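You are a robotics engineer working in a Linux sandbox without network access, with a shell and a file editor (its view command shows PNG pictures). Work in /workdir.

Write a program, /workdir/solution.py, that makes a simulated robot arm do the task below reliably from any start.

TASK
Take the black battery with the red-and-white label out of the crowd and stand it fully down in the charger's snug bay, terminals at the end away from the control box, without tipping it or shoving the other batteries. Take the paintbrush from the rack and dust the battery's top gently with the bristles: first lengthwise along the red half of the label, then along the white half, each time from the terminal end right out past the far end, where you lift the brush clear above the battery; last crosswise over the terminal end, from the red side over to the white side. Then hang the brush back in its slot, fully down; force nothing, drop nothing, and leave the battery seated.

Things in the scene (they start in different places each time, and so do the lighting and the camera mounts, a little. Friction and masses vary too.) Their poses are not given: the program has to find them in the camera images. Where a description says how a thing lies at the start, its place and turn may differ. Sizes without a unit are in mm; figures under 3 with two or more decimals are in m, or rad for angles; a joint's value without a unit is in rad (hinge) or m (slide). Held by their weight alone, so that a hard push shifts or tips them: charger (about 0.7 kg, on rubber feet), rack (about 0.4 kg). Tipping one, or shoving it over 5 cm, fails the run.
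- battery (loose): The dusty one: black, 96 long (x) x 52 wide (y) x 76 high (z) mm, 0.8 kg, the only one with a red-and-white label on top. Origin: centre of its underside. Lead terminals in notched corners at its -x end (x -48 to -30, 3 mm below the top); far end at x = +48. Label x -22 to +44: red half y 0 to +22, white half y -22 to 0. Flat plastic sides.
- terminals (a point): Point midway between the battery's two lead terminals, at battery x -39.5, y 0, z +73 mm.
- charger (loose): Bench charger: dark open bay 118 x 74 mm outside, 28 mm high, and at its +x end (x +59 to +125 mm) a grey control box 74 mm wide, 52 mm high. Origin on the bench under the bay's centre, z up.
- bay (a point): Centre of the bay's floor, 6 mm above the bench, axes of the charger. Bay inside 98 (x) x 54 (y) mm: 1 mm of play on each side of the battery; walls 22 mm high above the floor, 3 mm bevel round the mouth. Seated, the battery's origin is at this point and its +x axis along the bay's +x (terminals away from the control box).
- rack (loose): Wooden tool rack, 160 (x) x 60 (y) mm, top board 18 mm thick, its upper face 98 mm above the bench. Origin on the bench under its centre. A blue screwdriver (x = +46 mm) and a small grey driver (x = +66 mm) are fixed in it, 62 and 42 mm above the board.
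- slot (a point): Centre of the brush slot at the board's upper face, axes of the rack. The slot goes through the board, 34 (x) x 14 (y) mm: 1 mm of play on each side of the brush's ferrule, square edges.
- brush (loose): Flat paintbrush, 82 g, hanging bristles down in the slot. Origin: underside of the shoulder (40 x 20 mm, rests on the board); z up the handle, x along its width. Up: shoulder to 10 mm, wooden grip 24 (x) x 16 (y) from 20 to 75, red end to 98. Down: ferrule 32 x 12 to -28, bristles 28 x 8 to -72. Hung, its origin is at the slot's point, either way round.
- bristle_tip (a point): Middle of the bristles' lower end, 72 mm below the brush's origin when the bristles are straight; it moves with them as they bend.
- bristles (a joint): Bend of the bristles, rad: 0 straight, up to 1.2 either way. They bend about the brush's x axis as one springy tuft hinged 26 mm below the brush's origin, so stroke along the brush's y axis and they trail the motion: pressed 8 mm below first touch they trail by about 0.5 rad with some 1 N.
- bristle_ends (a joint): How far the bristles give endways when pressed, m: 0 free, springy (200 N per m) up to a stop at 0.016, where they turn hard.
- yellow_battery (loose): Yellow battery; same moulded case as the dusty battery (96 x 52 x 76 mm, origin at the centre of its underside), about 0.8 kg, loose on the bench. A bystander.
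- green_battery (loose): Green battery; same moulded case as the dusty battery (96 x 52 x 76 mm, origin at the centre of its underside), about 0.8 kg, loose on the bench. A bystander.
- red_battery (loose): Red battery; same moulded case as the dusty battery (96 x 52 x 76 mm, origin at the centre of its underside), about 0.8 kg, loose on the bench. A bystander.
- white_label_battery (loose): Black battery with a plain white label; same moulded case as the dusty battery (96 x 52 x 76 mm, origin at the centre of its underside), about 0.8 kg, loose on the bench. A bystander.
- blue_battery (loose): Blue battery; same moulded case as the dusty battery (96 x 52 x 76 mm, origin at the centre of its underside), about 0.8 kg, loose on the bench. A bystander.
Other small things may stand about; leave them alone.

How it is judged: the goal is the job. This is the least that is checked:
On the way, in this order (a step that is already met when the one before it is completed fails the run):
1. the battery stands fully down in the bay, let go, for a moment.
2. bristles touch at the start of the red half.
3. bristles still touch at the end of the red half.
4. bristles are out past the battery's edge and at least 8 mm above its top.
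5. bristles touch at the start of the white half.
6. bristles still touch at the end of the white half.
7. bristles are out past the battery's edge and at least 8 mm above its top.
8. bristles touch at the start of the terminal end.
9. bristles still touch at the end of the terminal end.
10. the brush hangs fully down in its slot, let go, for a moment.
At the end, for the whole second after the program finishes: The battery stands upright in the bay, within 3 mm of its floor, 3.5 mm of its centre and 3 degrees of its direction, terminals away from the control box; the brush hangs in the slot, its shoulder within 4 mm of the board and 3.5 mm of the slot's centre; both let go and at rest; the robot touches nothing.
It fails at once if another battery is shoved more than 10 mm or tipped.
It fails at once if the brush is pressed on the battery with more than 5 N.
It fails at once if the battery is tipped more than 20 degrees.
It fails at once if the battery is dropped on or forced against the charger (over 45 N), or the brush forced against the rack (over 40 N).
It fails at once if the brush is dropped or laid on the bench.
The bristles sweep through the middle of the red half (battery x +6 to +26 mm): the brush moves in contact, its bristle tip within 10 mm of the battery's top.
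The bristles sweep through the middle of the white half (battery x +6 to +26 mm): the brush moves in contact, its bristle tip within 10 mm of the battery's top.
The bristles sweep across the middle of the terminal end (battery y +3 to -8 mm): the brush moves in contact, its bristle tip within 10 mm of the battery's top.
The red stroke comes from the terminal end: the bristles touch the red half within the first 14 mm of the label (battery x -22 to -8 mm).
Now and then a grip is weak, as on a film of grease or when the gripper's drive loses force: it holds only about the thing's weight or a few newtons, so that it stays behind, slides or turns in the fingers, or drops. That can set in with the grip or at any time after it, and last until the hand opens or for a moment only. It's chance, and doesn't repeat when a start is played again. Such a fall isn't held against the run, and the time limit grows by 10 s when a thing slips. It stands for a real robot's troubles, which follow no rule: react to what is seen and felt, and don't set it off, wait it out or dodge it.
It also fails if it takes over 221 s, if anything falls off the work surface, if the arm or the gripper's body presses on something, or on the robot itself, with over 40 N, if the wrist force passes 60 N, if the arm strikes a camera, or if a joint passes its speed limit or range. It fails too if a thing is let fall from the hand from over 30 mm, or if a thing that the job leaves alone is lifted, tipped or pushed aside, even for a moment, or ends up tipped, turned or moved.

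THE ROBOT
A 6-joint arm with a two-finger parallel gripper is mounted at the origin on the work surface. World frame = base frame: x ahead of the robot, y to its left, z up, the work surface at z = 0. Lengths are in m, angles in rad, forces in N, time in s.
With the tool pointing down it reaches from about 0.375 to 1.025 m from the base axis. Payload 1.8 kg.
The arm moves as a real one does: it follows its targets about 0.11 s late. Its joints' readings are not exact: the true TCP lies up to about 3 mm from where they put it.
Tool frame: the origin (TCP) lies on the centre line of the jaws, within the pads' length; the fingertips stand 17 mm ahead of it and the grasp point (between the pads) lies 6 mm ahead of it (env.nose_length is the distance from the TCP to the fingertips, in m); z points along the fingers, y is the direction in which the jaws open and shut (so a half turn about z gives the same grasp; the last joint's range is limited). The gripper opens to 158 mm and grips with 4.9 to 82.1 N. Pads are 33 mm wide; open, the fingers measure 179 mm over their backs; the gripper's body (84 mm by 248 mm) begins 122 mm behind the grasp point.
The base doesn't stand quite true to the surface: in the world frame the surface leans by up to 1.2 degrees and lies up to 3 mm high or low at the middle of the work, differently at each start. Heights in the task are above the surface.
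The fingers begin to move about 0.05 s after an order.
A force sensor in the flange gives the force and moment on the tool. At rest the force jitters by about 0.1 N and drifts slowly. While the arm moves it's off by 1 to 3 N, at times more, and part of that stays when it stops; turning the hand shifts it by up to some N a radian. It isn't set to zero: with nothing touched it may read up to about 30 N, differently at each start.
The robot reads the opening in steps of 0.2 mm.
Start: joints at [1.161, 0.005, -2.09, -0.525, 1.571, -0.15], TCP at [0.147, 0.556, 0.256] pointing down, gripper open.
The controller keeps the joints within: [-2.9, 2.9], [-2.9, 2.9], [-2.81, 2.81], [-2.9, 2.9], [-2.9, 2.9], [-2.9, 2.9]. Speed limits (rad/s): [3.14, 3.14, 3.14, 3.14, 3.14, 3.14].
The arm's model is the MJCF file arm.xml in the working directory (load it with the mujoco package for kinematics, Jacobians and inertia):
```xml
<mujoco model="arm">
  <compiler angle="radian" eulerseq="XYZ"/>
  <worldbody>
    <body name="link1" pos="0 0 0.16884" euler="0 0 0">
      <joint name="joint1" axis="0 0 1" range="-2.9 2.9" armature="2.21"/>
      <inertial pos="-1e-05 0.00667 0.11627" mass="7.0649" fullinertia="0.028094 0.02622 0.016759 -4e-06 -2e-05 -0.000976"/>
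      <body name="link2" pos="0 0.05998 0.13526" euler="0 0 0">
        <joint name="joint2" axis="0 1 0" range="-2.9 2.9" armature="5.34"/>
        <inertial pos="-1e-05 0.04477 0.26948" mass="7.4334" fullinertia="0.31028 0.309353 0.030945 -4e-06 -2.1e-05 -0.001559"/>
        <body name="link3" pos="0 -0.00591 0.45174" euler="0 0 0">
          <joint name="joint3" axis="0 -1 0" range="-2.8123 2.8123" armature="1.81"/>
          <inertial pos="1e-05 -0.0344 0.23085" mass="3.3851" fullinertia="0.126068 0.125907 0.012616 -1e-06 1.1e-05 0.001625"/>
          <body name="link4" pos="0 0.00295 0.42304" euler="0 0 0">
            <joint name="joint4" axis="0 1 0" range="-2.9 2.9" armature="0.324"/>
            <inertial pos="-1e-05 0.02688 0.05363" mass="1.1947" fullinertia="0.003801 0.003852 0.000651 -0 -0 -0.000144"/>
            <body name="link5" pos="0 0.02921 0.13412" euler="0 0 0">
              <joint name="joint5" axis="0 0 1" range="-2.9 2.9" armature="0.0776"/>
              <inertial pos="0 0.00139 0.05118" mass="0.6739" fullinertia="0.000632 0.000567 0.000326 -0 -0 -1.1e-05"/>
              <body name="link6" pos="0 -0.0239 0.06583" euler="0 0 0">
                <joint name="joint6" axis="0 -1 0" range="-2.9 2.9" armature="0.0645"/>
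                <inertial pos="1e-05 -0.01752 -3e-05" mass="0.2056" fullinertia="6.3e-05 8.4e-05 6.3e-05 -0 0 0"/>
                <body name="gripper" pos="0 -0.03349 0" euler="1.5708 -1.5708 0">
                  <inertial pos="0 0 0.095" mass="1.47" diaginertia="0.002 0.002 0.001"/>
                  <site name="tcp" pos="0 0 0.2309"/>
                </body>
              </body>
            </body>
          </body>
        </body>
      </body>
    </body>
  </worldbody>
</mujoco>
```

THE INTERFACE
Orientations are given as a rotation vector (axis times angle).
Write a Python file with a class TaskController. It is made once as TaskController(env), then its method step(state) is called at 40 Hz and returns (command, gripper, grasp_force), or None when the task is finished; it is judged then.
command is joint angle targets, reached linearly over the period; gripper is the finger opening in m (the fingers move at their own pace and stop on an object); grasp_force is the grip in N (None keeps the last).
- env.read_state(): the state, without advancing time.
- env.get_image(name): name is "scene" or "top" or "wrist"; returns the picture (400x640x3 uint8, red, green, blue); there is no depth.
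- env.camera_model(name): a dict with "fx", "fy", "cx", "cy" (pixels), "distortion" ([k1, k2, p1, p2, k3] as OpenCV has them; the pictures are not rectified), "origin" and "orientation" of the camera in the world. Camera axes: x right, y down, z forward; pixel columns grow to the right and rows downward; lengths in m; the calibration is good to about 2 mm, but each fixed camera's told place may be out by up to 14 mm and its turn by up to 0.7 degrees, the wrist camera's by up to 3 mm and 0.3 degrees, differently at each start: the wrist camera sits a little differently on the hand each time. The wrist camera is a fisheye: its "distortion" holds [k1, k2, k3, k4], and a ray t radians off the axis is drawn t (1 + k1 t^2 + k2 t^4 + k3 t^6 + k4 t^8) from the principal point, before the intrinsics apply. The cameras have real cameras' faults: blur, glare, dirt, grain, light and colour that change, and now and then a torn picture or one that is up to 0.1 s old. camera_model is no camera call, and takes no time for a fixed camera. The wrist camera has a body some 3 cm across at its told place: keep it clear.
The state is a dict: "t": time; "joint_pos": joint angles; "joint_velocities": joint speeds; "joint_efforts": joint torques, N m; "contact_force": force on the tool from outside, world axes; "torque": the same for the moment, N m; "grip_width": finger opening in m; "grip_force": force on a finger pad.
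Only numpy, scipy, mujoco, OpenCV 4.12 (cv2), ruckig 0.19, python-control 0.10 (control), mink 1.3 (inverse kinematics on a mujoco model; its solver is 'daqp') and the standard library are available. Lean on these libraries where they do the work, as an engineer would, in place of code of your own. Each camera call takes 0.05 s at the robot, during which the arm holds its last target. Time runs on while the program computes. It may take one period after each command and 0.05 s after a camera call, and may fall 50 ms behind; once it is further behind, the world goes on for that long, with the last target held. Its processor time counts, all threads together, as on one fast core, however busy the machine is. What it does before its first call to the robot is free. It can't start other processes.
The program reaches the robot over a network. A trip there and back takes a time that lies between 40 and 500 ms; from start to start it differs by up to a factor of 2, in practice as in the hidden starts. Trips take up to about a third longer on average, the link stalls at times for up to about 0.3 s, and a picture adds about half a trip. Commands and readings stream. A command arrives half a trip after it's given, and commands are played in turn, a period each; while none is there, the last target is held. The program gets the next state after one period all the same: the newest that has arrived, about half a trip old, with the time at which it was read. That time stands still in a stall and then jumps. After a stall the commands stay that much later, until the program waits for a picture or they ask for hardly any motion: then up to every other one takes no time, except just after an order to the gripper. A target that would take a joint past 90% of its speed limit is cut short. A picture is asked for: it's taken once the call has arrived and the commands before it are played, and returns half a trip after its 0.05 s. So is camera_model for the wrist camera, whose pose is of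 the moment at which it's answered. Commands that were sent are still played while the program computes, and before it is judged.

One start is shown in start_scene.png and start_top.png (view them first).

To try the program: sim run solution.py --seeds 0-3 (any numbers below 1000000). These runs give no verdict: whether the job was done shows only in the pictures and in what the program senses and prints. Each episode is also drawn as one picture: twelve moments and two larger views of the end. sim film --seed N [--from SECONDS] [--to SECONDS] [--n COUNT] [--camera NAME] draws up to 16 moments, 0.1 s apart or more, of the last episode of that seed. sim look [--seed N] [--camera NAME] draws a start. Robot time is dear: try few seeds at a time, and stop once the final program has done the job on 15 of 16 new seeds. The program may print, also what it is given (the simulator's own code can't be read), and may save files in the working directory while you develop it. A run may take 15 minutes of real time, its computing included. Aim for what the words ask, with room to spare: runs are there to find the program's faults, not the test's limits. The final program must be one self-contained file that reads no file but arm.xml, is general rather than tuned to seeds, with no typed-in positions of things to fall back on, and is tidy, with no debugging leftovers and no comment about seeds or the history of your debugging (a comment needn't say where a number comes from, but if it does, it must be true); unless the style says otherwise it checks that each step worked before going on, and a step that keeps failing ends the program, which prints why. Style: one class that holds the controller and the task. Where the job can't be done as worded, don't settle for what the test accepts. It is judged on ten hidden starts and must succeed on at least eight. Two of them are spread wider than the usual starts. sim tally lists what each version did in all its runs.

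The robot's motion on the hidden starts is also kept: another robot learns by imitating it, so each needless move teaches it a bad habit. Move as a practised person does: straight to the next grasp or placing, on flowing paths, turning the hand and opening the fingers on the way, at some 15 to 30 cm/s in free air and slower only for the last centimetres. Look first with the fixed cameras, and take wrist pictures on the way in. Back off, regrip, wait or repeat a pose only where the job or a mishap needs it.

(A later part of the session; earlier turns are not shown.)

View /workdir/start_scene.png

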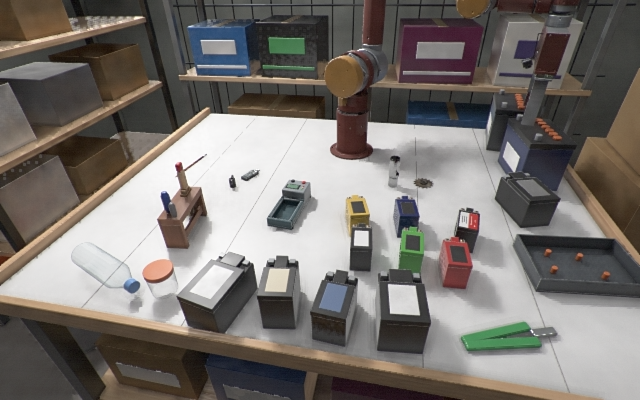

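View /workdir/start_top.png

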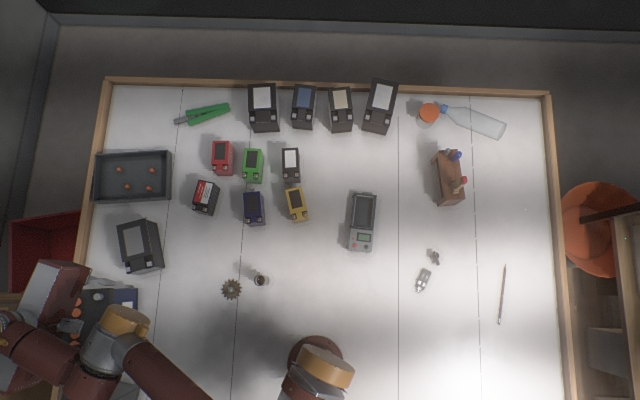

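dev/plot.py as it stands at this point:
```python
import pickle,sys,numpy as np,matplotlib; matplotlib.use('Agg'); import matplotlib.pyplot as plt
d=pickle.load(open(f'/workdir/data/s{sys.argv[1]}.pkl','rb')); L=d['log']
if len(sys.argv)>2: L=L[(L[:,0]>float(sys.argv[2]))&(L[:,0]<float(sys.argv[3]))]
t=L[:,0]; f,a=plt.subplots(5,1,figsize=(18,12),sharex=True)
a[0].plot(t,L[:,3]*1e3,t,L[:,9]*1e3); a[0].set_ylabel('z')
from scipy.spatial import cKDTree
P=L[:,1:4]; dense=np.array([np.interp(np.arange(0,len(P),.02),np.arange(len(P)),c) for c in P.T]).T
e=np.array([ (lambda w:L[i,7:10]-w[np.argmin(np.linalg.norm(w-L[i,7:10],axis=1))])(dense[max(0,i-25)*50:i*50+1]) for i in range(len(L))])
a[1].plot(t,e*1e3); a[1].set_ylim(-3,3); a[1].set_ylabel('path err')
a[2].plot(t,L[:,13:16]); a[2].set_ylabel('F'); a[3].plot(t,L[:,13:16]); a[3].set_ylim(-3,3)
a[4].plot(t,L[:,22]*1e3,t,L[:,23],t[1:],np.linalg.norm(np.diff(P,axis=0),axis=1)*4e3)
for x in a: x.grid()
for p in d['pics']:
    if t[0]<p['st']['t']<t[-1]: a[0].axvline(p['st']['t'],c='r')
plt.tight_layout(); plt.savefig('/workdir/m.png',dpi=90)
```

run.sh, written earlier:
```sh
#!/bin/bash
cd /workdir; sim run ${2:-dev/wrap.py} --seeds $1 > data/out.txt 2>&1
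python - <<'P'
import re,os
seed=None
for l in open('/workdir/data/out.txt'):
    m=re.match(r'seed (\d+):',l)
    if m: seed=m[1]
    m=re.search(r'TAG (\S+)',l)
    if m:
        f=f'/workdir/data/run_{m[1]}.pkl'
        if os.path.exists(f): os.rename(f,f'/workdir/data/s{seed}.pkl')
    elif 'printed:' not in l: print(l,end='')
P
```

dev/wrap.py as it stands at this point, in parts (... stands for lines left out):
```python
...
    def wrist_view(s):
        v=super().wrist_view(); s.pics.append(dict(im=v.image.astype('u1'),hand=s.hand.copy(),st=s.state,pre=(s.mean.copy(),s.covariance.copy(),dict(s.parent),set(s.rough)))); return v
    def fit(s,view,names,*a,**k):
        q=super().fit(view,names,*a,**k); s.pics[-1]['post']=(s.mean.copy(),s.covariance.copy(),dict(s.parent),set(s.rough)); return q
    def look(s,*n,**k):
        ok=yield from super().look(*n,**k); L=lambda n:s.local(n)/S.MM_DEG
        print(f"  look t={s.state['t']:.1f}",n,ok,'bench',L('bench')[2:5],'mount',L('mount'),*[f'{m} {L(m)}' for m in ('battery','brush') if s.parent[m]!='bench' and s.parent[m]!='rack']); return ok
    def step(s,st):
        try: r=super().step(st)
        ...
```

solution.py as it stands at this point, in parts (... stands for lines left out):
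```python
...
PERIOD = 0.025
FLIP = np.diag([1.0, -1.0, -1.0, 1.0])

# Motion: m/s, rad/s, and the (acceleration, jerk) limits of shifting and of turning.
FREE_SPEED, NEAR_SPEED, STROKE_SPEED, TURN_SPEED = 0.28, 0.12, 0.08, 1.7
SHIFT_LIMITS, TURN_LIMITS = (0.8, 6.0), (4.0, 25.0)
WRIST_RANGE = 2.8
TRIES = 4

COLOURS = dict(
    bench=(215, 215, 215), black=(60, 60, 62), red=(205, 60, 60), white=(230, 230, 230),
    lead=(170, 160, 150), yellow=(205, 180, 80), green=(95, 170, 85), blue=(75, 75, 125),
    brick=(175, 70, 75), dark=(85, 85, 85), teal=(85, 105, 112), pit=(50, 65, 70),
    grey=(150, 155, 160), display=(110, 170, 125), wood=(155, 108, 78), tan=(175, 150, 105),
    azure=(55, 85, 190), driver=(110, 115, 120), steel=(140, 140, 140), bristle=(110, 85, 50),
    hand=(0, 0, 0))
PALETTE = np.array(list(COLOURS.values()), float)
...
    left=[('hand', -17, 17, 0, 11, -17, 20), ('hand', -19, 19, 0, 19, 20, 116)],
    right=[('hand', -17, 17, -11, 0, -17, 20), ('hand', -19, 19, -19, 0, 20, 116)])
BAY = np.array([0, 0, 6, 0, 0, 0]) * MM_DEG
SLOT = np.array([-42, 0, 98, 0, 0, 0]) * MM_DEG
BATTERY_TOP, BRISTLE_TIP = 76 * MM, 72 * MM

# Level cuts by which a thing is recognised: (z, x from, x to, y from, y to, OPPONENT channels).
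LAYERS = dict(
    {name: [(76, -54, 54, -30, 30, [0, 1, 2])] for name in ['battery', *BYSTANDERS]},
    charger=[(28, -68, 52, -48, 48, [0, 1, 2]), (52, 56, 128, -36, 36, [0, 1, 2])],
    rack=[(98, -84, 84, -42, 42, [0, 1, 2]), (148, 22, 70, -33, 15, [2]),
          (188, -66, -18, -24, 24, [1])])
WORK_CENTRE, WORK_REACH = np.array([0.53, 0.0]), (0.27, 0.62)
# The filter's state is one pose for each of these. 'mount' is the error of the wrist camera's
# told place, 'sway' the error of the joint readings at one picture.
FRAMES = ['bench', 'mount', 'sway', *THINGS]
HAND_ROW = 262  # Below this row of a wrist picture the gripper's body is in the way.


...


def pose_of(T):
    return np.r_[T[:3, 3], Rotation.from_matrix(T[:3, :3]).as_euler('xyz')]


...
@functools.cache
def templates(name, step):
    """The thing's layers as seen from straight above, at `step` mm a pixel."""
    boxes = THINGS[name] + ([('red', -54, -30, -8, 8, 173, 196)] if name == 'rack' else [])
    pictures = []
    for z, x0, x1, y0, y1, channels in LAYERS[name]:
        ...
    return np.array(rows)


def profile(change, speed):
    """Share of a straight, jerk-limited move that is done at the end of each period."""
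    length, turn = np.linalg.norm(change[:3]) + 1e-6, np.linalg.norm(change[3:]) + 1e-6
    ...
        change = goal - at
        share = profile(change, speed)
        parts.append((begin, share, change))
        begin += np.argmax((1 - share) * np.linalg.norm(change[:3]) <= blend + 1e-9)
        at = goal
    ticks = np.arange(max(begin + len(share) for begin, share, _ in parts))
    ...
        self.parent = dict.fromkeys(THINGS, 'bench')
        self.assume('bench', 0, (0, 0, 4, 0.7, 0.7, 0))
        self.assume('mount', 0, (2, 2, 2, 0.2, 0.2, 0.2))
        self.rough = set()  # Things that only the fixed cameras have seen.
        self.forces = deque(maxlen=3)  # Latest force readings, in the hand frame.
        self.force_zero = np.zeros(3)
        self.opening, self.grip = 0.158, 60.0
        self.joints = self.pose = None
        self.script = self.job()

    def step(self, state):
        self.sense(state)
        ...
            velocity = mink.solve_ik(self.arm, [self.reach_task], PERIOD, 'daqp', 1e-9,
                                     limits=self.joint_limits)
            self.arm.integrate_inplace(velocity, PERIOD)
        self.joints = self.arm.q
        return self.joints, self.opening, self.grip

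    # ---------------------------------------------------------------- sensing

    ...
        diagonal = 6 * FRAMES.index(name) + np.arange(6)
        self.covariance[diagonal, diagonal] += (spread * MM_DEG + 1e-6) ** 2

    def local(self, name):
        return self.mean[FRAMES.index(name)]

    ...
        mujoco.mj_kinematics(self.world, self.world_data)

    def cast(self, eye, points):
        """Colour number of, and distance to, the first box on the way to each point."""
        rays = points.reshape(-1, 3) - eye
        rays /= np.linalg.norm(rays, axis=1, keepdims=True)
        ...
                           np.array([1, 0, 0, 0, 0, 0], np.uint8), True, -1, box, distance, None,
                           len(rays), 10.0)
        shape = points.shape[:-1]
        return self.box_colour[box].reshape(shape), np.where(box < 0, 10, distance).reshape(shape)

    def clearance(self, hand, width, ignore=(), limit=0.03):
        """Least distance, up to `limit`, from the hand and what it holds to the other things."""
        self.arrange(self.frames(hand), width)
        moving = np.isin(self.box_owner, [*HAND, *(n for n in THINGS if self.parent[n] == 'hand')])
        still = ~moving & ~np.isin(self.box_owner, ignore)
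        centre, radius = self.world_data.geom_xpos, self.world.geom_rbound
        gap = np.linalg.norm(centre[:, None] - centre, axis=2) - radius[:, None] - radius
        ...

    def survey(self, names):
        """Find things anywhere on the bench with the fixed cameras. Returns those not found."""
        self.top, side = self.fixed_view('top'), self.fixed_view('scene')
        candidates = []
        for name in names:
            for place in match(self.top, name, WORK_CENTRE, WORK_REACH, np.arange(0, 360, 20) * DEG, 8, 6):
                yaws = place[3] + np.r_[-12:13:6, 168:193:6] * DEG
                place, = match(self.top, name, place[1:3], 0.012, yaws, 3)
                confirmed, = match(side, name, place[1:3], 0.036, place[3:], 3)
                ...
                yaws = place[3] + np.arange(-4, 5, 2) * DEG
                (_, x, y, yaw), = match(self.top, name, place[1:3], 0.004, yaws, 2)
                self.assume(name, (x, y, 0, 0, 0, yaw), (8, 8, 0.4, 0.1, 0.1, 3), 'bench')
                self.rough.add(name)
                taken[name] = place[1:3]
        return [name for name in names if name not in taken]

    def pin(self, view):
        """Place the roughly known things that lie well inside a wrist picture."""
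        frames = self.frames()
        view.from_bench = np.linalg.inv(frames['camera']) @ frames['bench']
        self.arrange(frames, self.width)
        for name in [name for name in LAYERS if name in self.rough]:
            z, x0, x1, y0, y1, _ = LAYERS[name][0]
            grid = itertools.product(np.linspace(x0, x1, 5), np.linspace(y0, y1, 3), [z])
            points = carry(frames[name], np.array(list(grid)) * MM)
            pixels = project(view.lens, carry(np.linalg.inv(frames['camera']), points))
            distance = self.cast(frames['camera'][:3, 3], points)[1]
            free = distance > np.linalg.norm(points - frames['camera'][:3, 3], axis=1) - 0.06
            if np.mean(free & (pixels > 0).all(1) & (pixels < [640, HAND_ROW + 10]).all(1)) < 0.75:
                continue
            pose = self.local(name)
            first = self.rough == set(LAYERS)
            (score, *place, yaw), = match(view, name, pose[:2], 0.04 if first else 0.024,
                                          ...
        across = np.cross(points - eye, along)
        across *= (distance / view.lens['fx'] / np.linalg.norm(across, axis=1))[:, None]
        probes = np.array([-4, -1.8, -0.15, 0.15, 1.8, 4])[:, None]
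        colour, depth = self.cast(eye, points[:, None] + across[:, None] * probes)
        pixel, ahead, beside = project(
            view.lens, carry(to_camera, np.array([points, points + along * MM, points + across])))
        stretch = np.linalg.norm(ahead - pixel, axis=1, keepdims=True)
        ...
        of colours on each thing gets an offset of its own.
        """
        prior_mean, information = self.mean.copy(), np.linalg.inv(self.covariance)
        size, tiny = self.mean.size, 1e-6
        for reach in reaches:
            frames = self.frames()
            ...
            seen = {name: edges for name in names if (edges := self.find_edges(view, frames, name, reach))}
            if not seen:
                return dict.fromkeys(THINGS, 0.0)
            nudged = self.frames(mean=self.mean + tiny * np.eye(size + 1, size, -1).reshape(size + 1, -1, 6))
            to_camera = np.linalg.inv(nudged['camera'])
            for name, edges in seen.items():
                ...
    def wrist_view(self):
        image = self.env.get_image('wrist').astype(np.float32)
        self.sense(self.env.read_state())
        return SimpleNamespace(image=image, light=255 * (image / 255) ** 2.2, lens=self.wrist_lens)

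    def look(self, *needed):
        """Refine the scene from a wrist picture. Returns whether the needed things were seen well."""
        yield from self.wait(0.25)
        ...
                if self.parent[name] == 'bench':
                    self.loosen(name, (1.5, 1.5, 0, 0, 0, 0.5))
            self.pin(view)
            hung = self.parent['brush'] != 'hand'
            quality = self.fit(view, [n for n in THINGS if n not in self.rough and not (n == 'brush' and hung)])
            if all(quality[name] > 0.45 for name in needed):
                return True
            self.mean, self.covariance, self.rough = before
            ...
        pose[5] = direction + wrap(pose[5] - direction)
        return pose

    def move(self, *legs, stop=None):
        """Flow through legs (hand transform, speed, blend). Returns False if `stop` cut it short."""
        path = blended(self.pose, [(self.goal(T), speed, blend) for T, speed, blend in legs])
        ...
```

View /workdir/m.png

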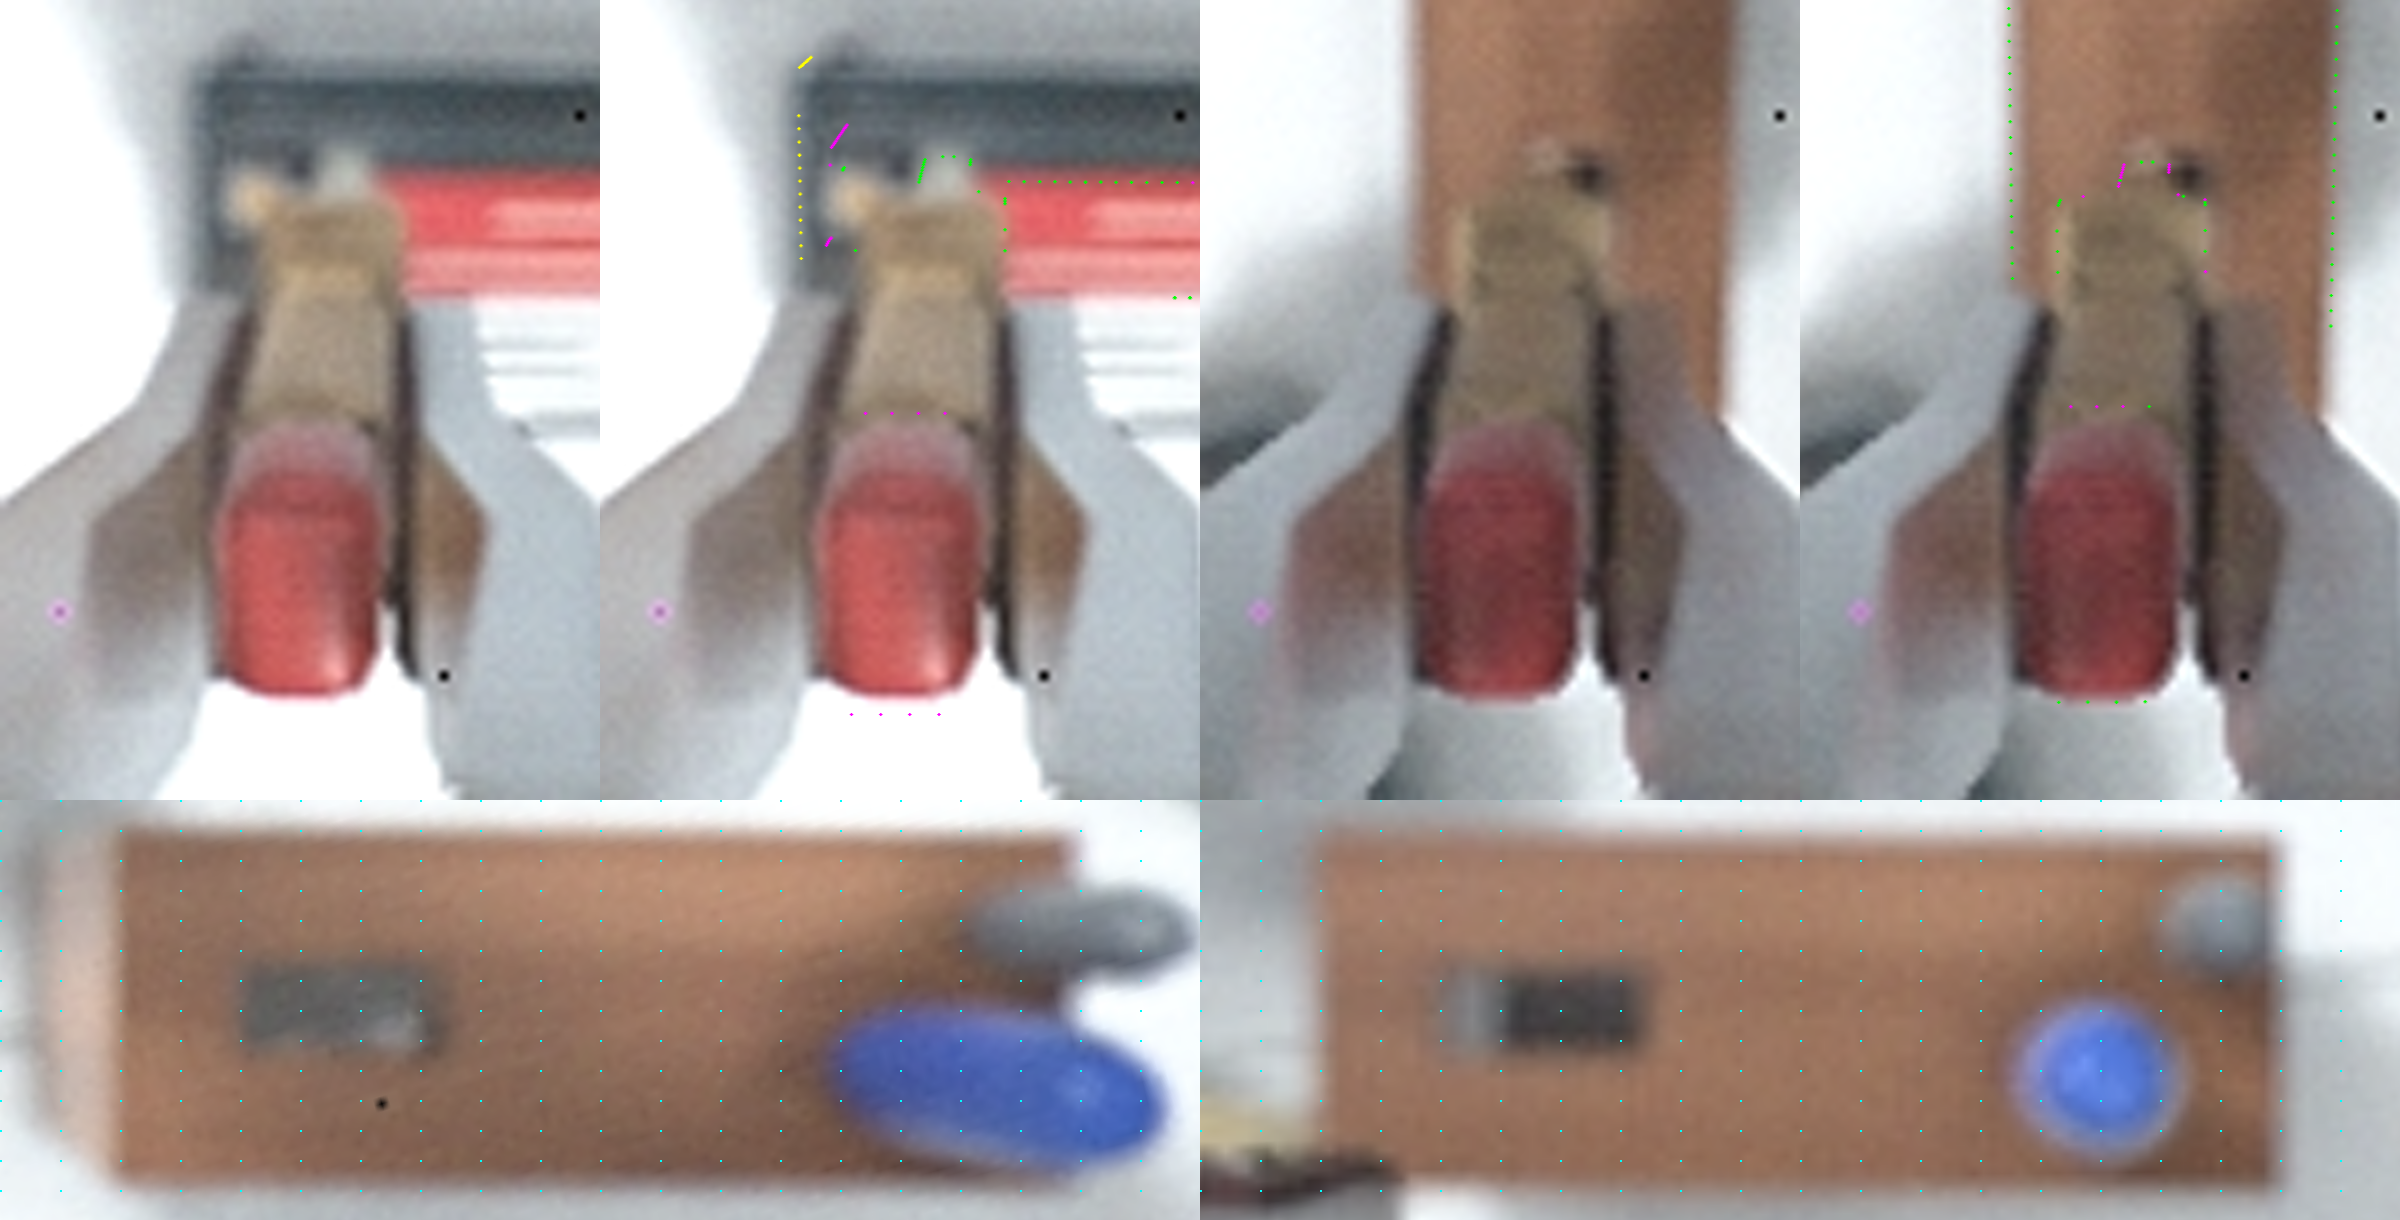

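```bash
cd /workdir; python - <<'E'
s=open('solution.py').read()
def rep(a,b):
    global s
    assert s.count(a)==1,(s.count(a),a); s=s.replace(a,b)
def between(a,b,new):
    global s
    i=s.index(a); j=s.index(b,i) if b else len(s); s=s[:i]+new+s[j:]
between("# Motion: m/s","COLOURS = dict",'''# Speeds in m/s and rad/s, and the (acceleration, jerk) limits of shifting and of turning.
FREE_SPEED, NEAR_SPEED, STROKE_SPEED, TURN_SPEED = 0.28, 0.1, 0.08, 2.0
SHIFT_LIMITS, TURN_LIMITS = (0.8, 6.0), (4.5, 28.0)
WRIST_RANGE = 2.8
# How far friction holds each joint back when it reverses, until the servo's integrator catches up.
REVERSAL_LAG = np.array([6.0, 5.0, 5.5, 6.0, 0.0, 0.0]) * 1e-3
TRIES = 4

''')
rep("bristle=(110, 85, 50)","bristle=(165, 155, 140)")
rep("SLOT = np.array([-42,","SLOT = np.array([-43,")
rep("('red', -54, -30, -8, 8, 173, 196)","('red', -55, -31, -8, 8, 173, 196)")
rep("BATTERY_TOP, BRISTLE_TIP = 76 * MM, 72 * MM\n",'''BATTERY_TOP, BRISTLE_TIP = 76 * MM, 72 * MM
# Height of the TCP in a gripped thing's frame. On the battery, the fingertips pass over the control box.
BATTERY_GRASP, BRUSH_GRASP = 68 * MM, 45 * MM
PRESS = 6 * MM  # How far the bristles are pressed below first touch.
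# Strokes: where the bristles land (battery x, y in mm), their heading, and how far the brush goes on.
STROKES = [((-26, 12), (1, 0), 108), ((-26, -12), (1, 0), 108), ((-38, 22), (0, -1), 80)]
''')
rep("        begin += np.argmax((1 - share) * np.linalg.norm(change[:3]) <= blend + 1e-9)","        begin += np.argmax((1 - share) * extent(change) <= blend + 1e-9)")
rep("def profile(change",'''def extent(change):
    """Size of a change of pose, in metres at the rim of the hand."""
    return np.linalg.norm(change * [1, 1, 1, 0.1, 0.1, 0.1], axis=-1)


def profile(change''')
rep("""        self.rough = set()  # Things that only the fixed cameras have seen.
""","""        self.rough = set(LAYERS)  # Things that the wrist camera has not placed yet.
""")
rep("""        self.joints = self.pose = None
""","""        self.joints = self.pose = None
        self.heading, self.integrated = np.zeros(6), np.zeros(6)
""")
rep("""        self.joints = self.arm.q
        return self.joints, self.opening, self.grip
""","""        change, self.joints = self.arm.q - self.joints, self.arm.q
        return self.joints + self.friction_lead(change), self.opening, self.grip

    def friction_lead(self, change):
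        \"\"\"Lead each joint that reverses, until the servo's integrator, idle at speed, has caught up.\"\"\"
        self.heading = np.clip(self.heading + change / 0.5e-3, -1, 1)
        rate = 4.0 / (1 + (np.abs(change).max() / PERIOD / 0.4) ** 4)
        self.integrated += (self.heading - self.integrated) * rate * PERIOD
        return REVERSAL_LAG / 2 * (self.heading - self.integrated)
""")
rep("""    def local(self, name):""",'''    def nudged(self):
        """Frames of the filter's state, followed by those with each of its entries raised by NUDGE."""
        size = self.mean.size
        return self.frames(mean=self.mean + NUDGE * np.eye(size + 1, size, -1).reshape(size + 1, -1, 6))

    def relative(self, name, parent):
        """Pose of a thing in another frame, and its Jacobian by the filter's state."""
        frames = self.nudged()
        poses = pose_of(np.linalg.inv(frames[parent]) @ frames[name])
        return poses[0], wrap(poses[1:] - poses[0]).T / NUDGE

    def reparent(self, name, parent):
        """Tie a thing to another frame, keeping what is known about it."""
        pose, jacobian = self.relative(name, parent)
        index, transition = FRAMES.index(name), np.eye(self.mean.size)
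        transition[6 * index:6 * index + 6] = jacobian
        self.covariance = transition @ self.covariance @ transition.T
        self.mean[index], self.parent[name] = pose, parent

    def settle(self, name, parent, seat):
        """Learn from the held thing having come to rest on its seat, and leave it there."""
        self.loosen('sway', (0.3, 0.3, 0.3, 0, 0, 0))
        pose, jacobian = self.relative(name, parent)
        jacobian = jacobian[:3]
        noise = np.diag(np.array([0.8, 0.8, 0.4]) * MM) ** 2
        gain = self.covariance @ jacobian.T @ np.linalg.inv(jacobian @ self.covariance @ jacobian.T + noise)
        self.mean += (gain @ (seat - pose)[:3]).reshape(-1, 6)
        self.covariance -= gain @ jacobian @ self.covariance
        self.assume(name, seat, (0.6, 0.6, 0.1, 0.1, 0.1, 0.5), parent)

    def local(self, name):''')
rep("HAND_ROW = 262","NUDGE = 1e-6\nHAND_ROW = 262")
rep("    return np.r_[T[:3, 3], Rotation.from_matrix(T[:3, :3]).as_euler('xyz')]","    return np.concatenate([T[..., :3, 3], Rotation.from_matrix(T[..., :3, :3]).as_euler('xyz')], -1)")
rep("size, tiny = self.mean.size, 1e-6","size = self.mean.size")
rep("nudged = self.frames(mean=self.mean + tiny * np.eye(size + 1, size, -1).reshape(size + 1, -1, 6))","nudged = self.nudged()")
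s=s.replace("tiny","NUDGE")
rep("self.top, side = self.fixed_view","top, side = self.fixed_view"); s=s.replace("match(self.top,","match(top,")
rep("""                self.rough.add(name)
""","")
between("            z, x0, x1, y0, y1, _ = LAYERS[name][0]","            pose = self.local(name)",'''            z, x0, x1, y0, y1, _ = LAYERS[name][0]
            grid = itertools.product(np.linspace(x0, x1, 6), np.linspace(y0, y1, 5), [z])
            if self.in_sight(frames, carry(frames[name], np.array(list(grid)) * MM)).mean() < 0.65:
                continue
''')
rep("    def pin(self, view):",'''    def in_sight(self, frames, points):
        """Which points are inside the wrist picture and not behind the hand or what it holds."""
        eye = frames['camera'][:3, 3]
        pixels = project(self.wrist_lens, carry(np.linalg.inv(frames['camera']), points))
        box, _ = self.cast(eye, points)
        return ((pixels > 0).all(1) & (pixels < [640, HAND_ROW + 10]).all(1)
                & ~(self.on_hand()[box] & (box >= 0)))

    def pin(self, view):''')
rep('"""Colour number of, and distance to, the first box on the way to each point."""','"""Number of, and distance to, the first box on the way to each point; -1 for none."""')
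rep("return self.box_colour[box].reshape(shape), np.where","return box.reshape(shape), np.where")
rep("        colour, depth = self.cast(eye, points[:, None] + across[:, None] * probes)\n","        box, depth = self.cast(eye, points[:, None] + across[:, None] * probes)\n        colour = self.box_colour[box]\n")
rep("""        moving = np.isin(self.box_owner, [*HAND, *(n for n in THINGS if self.parent[n] == 'hand')])
""","        moving = self.on_hand()\n")
rep("    def clearance(self",'''    def on_hand(self):
        return np.isin(self.box_owner, [*HAND, *(name for name in THINGS if self.parent[name] == 'hand')])

    def clearance(self''')
rep("""        return SimpleNamespace(image=image, light""","""        self.view = SimpleNamespace(image=image, light""")
rep("lens=self.wrist_lens)\n","lens=self.wrist_lens)\n        return self.view\n")
rep("""            hung = self.parent['brush'] != 'hand'
            quality = self.fit(view, [n for n in THINGS if n not in self.rough and not (n == 'brush' and hung)])
""","""            quality = self.fit(view, [name for name in LAYERS if name not in self.rough])
""")
between("    def move(self",None,'''    def path(self, legs):
        """Poses along legs (hand transform, speed, blend)."""
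        return blended(self.pose, [(self.goal(T), speed, blend) for T, speed, blend in legs])

    def move(self, *legs, stop=lambda: False):
        """Flow through the legs. Returns False if `stop` cut the move short."""
        path = self.path(legs)
        for tick, self.pose in enumerate(path):
            yield
            if stop():
                speed = extent(path[tick] - path[max(tick - 1, 0)]) / PERIOD
                for at in tick + np.cumsum(np.linspace(1, 0, int(speed / 1.2 / PERIOD) + 2)[1:-1]):
                    self.pose = np.array([np.interp(at, np.arange(len(path)), axis) for axis in path.T])
                    yield
                return False
        return True

    def route(self, goal, width, lead=(), floor=0.0):
        """Legs up, across and down to a hand transform, as low and as rounded as the scene allows.

        `lead` holds legs that go first; the hand stays above `floor` while it crosses.
        """
        a, b = self.goal(lead[-1][0]) if lead else self.pose.copy(), self.goal(goal)
        ends, lowest = np.array([a, b]), max(a[2], b[2], floor)
        for height, blend in itertools.product(lowest + np.arange(6) * 0.025, (0.12, 0.06, 0.025, 0.005)):
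            a[2] = b[2] = height
            legs = [*lead, (matrix(a), FREE_SPEED, blend), (matrix(b), FREE_SPEED, blend),
                    (goal, FREE_SPEED, 0)]
            path = self.path(legs)[::3]
            aside = extent((path[:, None] - ends) * [1, 1, 0, 1, 1, 1]).min(1)
            if lead:
                aside[path[:, 2] < ends[0, 2]] = 0
            if (path[aside > 4 * MM, 2] > floor - 0.015).all() and all(
                    self.clearance(T, width, limit=0.012) >= 0.012 for T in matrix(path[aside > 2 * MM])):
                return legs
        raise RuntimeError('there is no free path')

    def to_put(self, name, T):
        """Hand transform that brings the held thing to T."""
        return T @ np.linalg.inv(matrix(self.local(name)))

    def close_on(self, name, size, grip):
        """Grip a thing. Returns whether the fingers hold it firmly."""
        self.opening, self.grip = 0.0, grip
        widths = deque(maxlen=3)
        for _ in range(round(1.5 / PERIOD)):
            yield
            widths.append(self.width)
            if self.state['grip_force'] > 0.6 * grip and np.ptp(widths) < 0.5 * MM:
                break
        else:
            return False
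        if abs(self.width - size) > 3 * MM:
            return False
        self.held_width = self.width
        self.reparent(name, 'hand')
        # The pads centre and square the thing: only its place along them and its turn between them stay.
        quarter = round(self.local(name)[5] / (np.pi / 2))
        squared = np.array([1, 4 if quarter % 2 else 3, 5])
        self.local(name)[squared] = 0, 0, quarter * np.pi / 2
        entries = 6 * FRAMES.index(name) + squared
        self.covariance[entries, :] = self.covariance[:, entries] = 0
        self.loosen(name, (0.3, 0.1, 0.3, 0.1, 0.1, 0.1))
        return True

    def open_to(self, opening):
        self.opening = opening
        for _ in range(round(2.0 / PERIOD)):
            yield
            if self.width > opening - 4 * MM:
                return
        raise RuntimeError('the fingers do not open')

    def lost(self):
        return self.width < self.held_width - 4 * MM

    def bumped(self):
        return self.force[2] > 8

    def lower(self, name, seat, stages, approach=()):
        """Lower the held thing onto `seat` through stages (height above it, speed) until it meets
        something. Returns the height at which it did, or None if it met nothing or was lost."""
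        def height():
            return (np.linalg.inv(seat) @ self.where(name))[2, 3]

        path = self.path([*approach, *((self.to_put(name, seat @ shift(z=z)), speed, 0.06 * speed)
                                       for z, speed in stages)])
        tick = 0
        for _ in range(len(path) + round(3.0 / PERIOD)):
            # A stalled link must not let the commands run far ahead of what has been felt.
            if tick < 24 or self.hand[2, 3] < path[tick - 24, 2] + 0.5 * MM or path[tick, 2] > path[0, 2] - 0.01:
                tick = min(tick + 1, len(path) - 1)
            self.pose = path[tick].copy()
            yield
            if self.lost():
                break
            if self.force[2] > (3 if height() < stages[0][0] else 8) or np.hypot(*self.force[:2]) > 12:
                self.pose[:3] = self.hand[:3, 3]
                return height()
        return None

    # ---------------------------------------------------------------- the task

    def job(self):
        self.wrist_lens = self.env.camera_model('wrist')
        self.sense(self.env.read_state())
        self.told_mount = np.linalg.inv(self.hand) @ camera_pose(self.wrist_lens)
        self.assume('brush', SLOT, (0.5, 0.5, 0.1, 0.1, 0.1, 0.5), 'rack')
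        for _ in range(TRIES):
            missing = [name for name in self.survey(list(LAYERS)) if name not in BYSTANDERS]
            if not missing:
                break
        else:
            raise RuntimeError(f'cannot find the {missing[0]}')
        for _ in range(TRIES):
            if (yield from self.take_battery()) and (yield from self.seat_battery()):
                break
        else:
            raise RuntimeError('the battery does not get into the bay')
        for _ in range(TRIES):
            if (yield from self.take_brush()):
                break
        else:
            raise RuntimeError('the brush does not come out of the rack')
        yield from self.dust()
        yield from self.hang_brush()

    def plan_grasp(self, obstructed=()):
        """Best way to grip the battery, as (quarter turns, size between the pads).

        The last joint cannot always follow a side grip through the turn from the crowd to the bay,
        and the gripper's body may then meet the brush, so a grip across the ends is preferred.
        """
        options = []
        for quarter in range(4):
            size = (96 if quarter % 2 else 52) * MM
            grasp = shift(z=BATTERY_GRASP, yaw=quarter * np.pi / 2)
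            pick, put = self.where('battery') @ grasp, self.where('charger') @ matrix(BAY) @ grasp
            room = min(self.clearance(pick, size + 0.014, ['battery']),
                       self.clearance(put, size + 0.014, ['battery', 'charger']))
            if room > 0 and max(abs(self.wrist_angle(pick)), abs(self.wrist_angle(put))) < WRIST_RANGE:
                cramped = max(0, 1 - room / 0.003) + (quarter % 2 in obstructed)
                turn = abs(self.goal(pick)[5] - self.pose[5])
                options.append((20 * cramped + 4 * (quarter % 2 == 0) + turn, quarter, size))
        if not options:
            raise RuntimeError('there is no room to grip the battery')
        return min(options)[1:]

    def obstructed(self, hand, width):
        """Whether the last wrist picture shows something dark and unknown where the fingertips go."""
        frames = self.frames()
        self.arrange(frames, self.width)
        grey = self.view.image.mean(2)
        for side in (-1, 1):
            tips = itertools.product(np.linspace(-17, 17, 9), side * (width / MM / 2 + np.array([5, 10])), [-17])
            points = carry(hand, np.array(list(tips)) * MM)
            shade = sample(grey, project(self.wrist_lens, carry(np.linalg.inv(frames['camera']), points))[None])[0]
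            unknown = self.in_sight(frames, points) & (self.cast(frames['camera'][:3, 3], points)[0] < 0)
            if np.mean(unknown & (shade < 0.4 * np.percentile(grey[:HAND_ROW], 80))) > 0.25:
                return True
        return False

    def take_battery(self):
        obstructed, plan = set(), self.plan_grasp()
        for _ in range(TRIES):
            quarter, size = plan
            grasp = shift(z=BATTERY_GRASP, yaw=quarter * np.pi / 2)
            self.opening = size + 0.014
            yield from self.move(*self.route(shift(z=0.085) @ self.where('battery') @ grasp, self.opening))
            if not (yield from self.look('battery')):
                raise RuntimeError('cannot see the battery from close by')
            if self.obstructed(self.where('battery') @ grasp, self.opening):
                obstructed.add(quarter % 2)
            plan = self.plan_grasp(obstructed)
            if plan == (quarter, size):
                break
        self.tare()
        grasp = self.where('battery') @ grasp
        reached = yield from self.move((grasp @ shift(z=0.045), NEAR_SPEED * 1.5, 0.012),
                                       (grasp, NEAR_SPEED * 0.8, 0), stop=self.bumped)
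        if reached and (yield from self.close_on('battery', size, 60.0)):
            return True
        yield from self.open_to(size + 0.014)
        return False

    def seat_battery(self):
        for attempt in range(TRIES):
            # Short of the bay, so that the camera sees it past the battery.
            seat = self.where('charger') @ matrix(BAY)
            short = 0.06 if self.held_width > 0.07 else 0.09
            hover = self.to_put('battery', seat @ shift(z=0.1)) @ shift(x=-short)
            legs = self.route(hover, self.held_width, floor=hover[2, 3] - 0.005)
            if not (yield from self.move(*legs, stop=self.lost)):
                break
            if not (yield from self.look('battery', 'charger')):
                raise RuntimeError('cannot see the bay')
            self.tare()
            seat = self.where('charger') @ matrix(BAY)
            approach = self.route(self.to_put('battery', seat @ shift(z=0.033)), self.held_width)
            approach[-1] = (approach[-1][0], NEAR_SPEED * 1.5, 0.002)
            stages = [(0.026, 0.025), (0.018, 0.008), (0.004, 0.025), (-0.008, 0.006)]
            height = yield from self.lower('battery', seat, stages, approach)
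            print('battery height', height, self.force)
            if height is not None and height < 0.005:
                self.settle('battery', 'charger', BAY)
                yield from self.open_to(self.held_width + 0.012)
                return True
        raise RuntimeError('battery lost')

    def take_brush(self):
        grasp = shift(z=BRUSH_GRASP)
        if abs(self.wrist_angle(self.where('brush'))) > np.pi / 2:
            grasp = grasp @ shift(yaw=np.pi)
        hover = self.where('brush') @ shift(z=0.088) @ grasp
        start = self.pose[2]
        for _ in self.move(*self.route(hover, self.width)):
            if self.pose[2] > start + 0.06:
                self.opening = 0.04
            yield
        if not (yield from self.look('rack')):
            raise RuntimeError('cannot see the rack from close by')
        self.tare()
        grasp = self.where('brush') @ grasp
        yield from self.move((grasp @ shift(z=0.035), NEAR_SPEED * 1.5, 0.01), (grasp, 0.06, 0), stop=self.bumped)
        yield from self.wait(0.1)
        if not (yield from self.close_on('brush', 0.016, 40.0)):
            yield from self.open_to(0.04)
            return False
        print('brush', self.width, self.force, self.state['grip_force'])
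        here = matrix(self.pose)
        lead = [(here @ shift(z=0.022), 0.05, 0.003), (here @ shift(z=0.08), NEAR_SPEED * 1.5, 0.02)]
        legs = self.route(self.stroke_legs(*STROKES[0])[0][0], self.held_width, lead)
        if not (yield from self.move(*legs, stop=self.lost)):
            raise RuntimeError('brush lost')
        return True

    def stroke_legs(self, landing, heading, length):
        """Glide down onto the battery, sweep out past its edge, and lift clear."""
        across = np.arctan2(heading[1], heading[0]) + np.pi / 2

        def hand(along, up, yaw):
            x, y = (np.array(landing) + along * np.array(heading)) * MM
            return self.to_put('brush', self.where('battery') @ shift(x, y, BATTERY_TOP + BRISTLE_TIP + up, yaw))

        yaw = min((across, across + np.pi), key=lambda yaw: abs(self.wrist_angle(hand(0, 0, yaw)) - 0.6))
        return [(hand(-26, 0.024, yaw), FREE_SPEED, 0.012), (hand(7, -PRESS, yaw), STROKE_SPEED, 0.005),
                (hand(length, -PRESS, yaw), STROKE_SPEED, 0.004), (hand(length, 0.024, yaw), NEAR_SPEED, 0.006)]

    def dust(self):
        if not (yield from self.look('battery')):
            raise RuntimeError('cannot see the battery in the bay')
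        self.tare()
        legs = [leg for stroke in STROKES for leg in self.stroke_legs(*stroke)]
        yield from self.move(*legs[:-1], stop=self.lost)

    def hang_brush(self):
        def slot():
            return min((self.where('rack') @ matrix(SLOT) @ shift(yaw=yaw) for yaw in (0, np.pi)),
                       key=lambda T: abs(self.wrist_angle(self.to_put('brush', T))))

        yield from self.move(*self.route(self.to_put('brush', slot() @ shift(z=0.092)), self.held_width), stop=self.lost)
        if not (yield from self.look('rack')):
            raise RuntimeError('cannot see the rack from close by')
        self.tare()
        stages = [(0.078, 0.04), (0.034, 0.05), (0.024, 0.008), (0.004, 0.035), (-0.008, 0.007)]
        for x, y in [(0, 0), (0, 1), (0, -1), (1, 0), (-1, 0), (1, 1), (-1, 1), (-1, -1), (1, -1)]:
            seat = slot() @ shift(x * 1.4 * MM, y * 1.4 * MM)
            height = yield from self.lower('brush', seat, stages)
            print('brush height', height, self.force)
            if height is not None and height < 0.005:
                break
            stages = [(height + 0.003, 0.02), *[s for s in stages if s[0] < height]]
            yield from self.move((self.to_put('brush', seat @ shift(z=height + 0.003)), 0.02, 0))
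            yield from self.wait(0.3)
        else:
            raise RuntimeError('the brush does not go into the slot')
        self.settle('brush', 'rack', SLOT)
        yield from self.open_to(0.04)
        yield from self.move((matrix(self.pose) @ shift(z=0.088), FREE_SPEED, 0))
        yield from self.look('rack')
''')
open('solution.py','w').write(s)
s=open('dev/wrap.py').read()
s=s.replace("; return q\n","; s.q=q; return q\n").replace("n,ok,'bench'","[(m,round(float(s.q[m]),2)) for m in n],ok,'bench'")
open('dev/wrap.py','w').write(s)
E
dev/run.sh 1 && python dev/plot.py 1
```

View /workdir/m.png

```text
seed 1: ran (25.16 s, 1.35 s of it while the program computed)
  peaks (forces smoothed over 0.04 s; joint_speed as a share of its limit): {'wrist_N': 32.64, 'joint_speed': 0.57}
      look t=5.0 [('battery', 0.92)] True bench [-3.55 -0.35 -0.64] mount [ 0.13  0.02  0.89  0.05 -0.02 -0.01]
      look t=9.6 [('battery', 0.93), ('charger', 0.86)] True bench [-0.32 -1.11 -0.57] mount [ 0.39 -1.02  0.1  -0.08  0.13  0.01] battery [ -0.35   0.   -65.18  -0.73   0.02 -90.01]
    battery height 0.01905281234799705 [-1.16  1.26  3.25]
      look t=13.9 [('battery', 0.96), ('charger', 0.81)] True bench [ 0.28 -1.08 -0.62] mount [ 0.36 -1.01  0.01 -0.15  0.1   0.02] battery [ -0.12   0.   -64.42  -0.68   0.03 -90.01]
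    battery height 0.01937800383117796 [-1.79  0.57  3.3 ]
      look t=17.8 [('battery', 0.97), ('charger', 0.86)] True bench [ 0.56 -1.03 -0.7 ] mount [ 0.33 -1.01 -0.06 -0.22  0.08  0.03] battery [  0.02   0.   -64.09  -0.63   0.04 -90.01]
    battery height 0.019612992076261073 [-1.53  1.15  3.64]
      look t=21.6 [('battery', 0.97), ('charger', 0.87)] True bench [ 0.72 -1.01 -0.8 ] mount [ 0.32 -1.   -0.09 -0.26  0.06  0.04] battery [  0.1    0.   -63.9   -0.6    0.04 -90.01]
    battery height 0.01996789590471978 [-1.3   1.08  3.8 ]
    Stopped: battery lost
seed 1 drawn, picture: /workdir/pics/film_6_1.png
1 run
```

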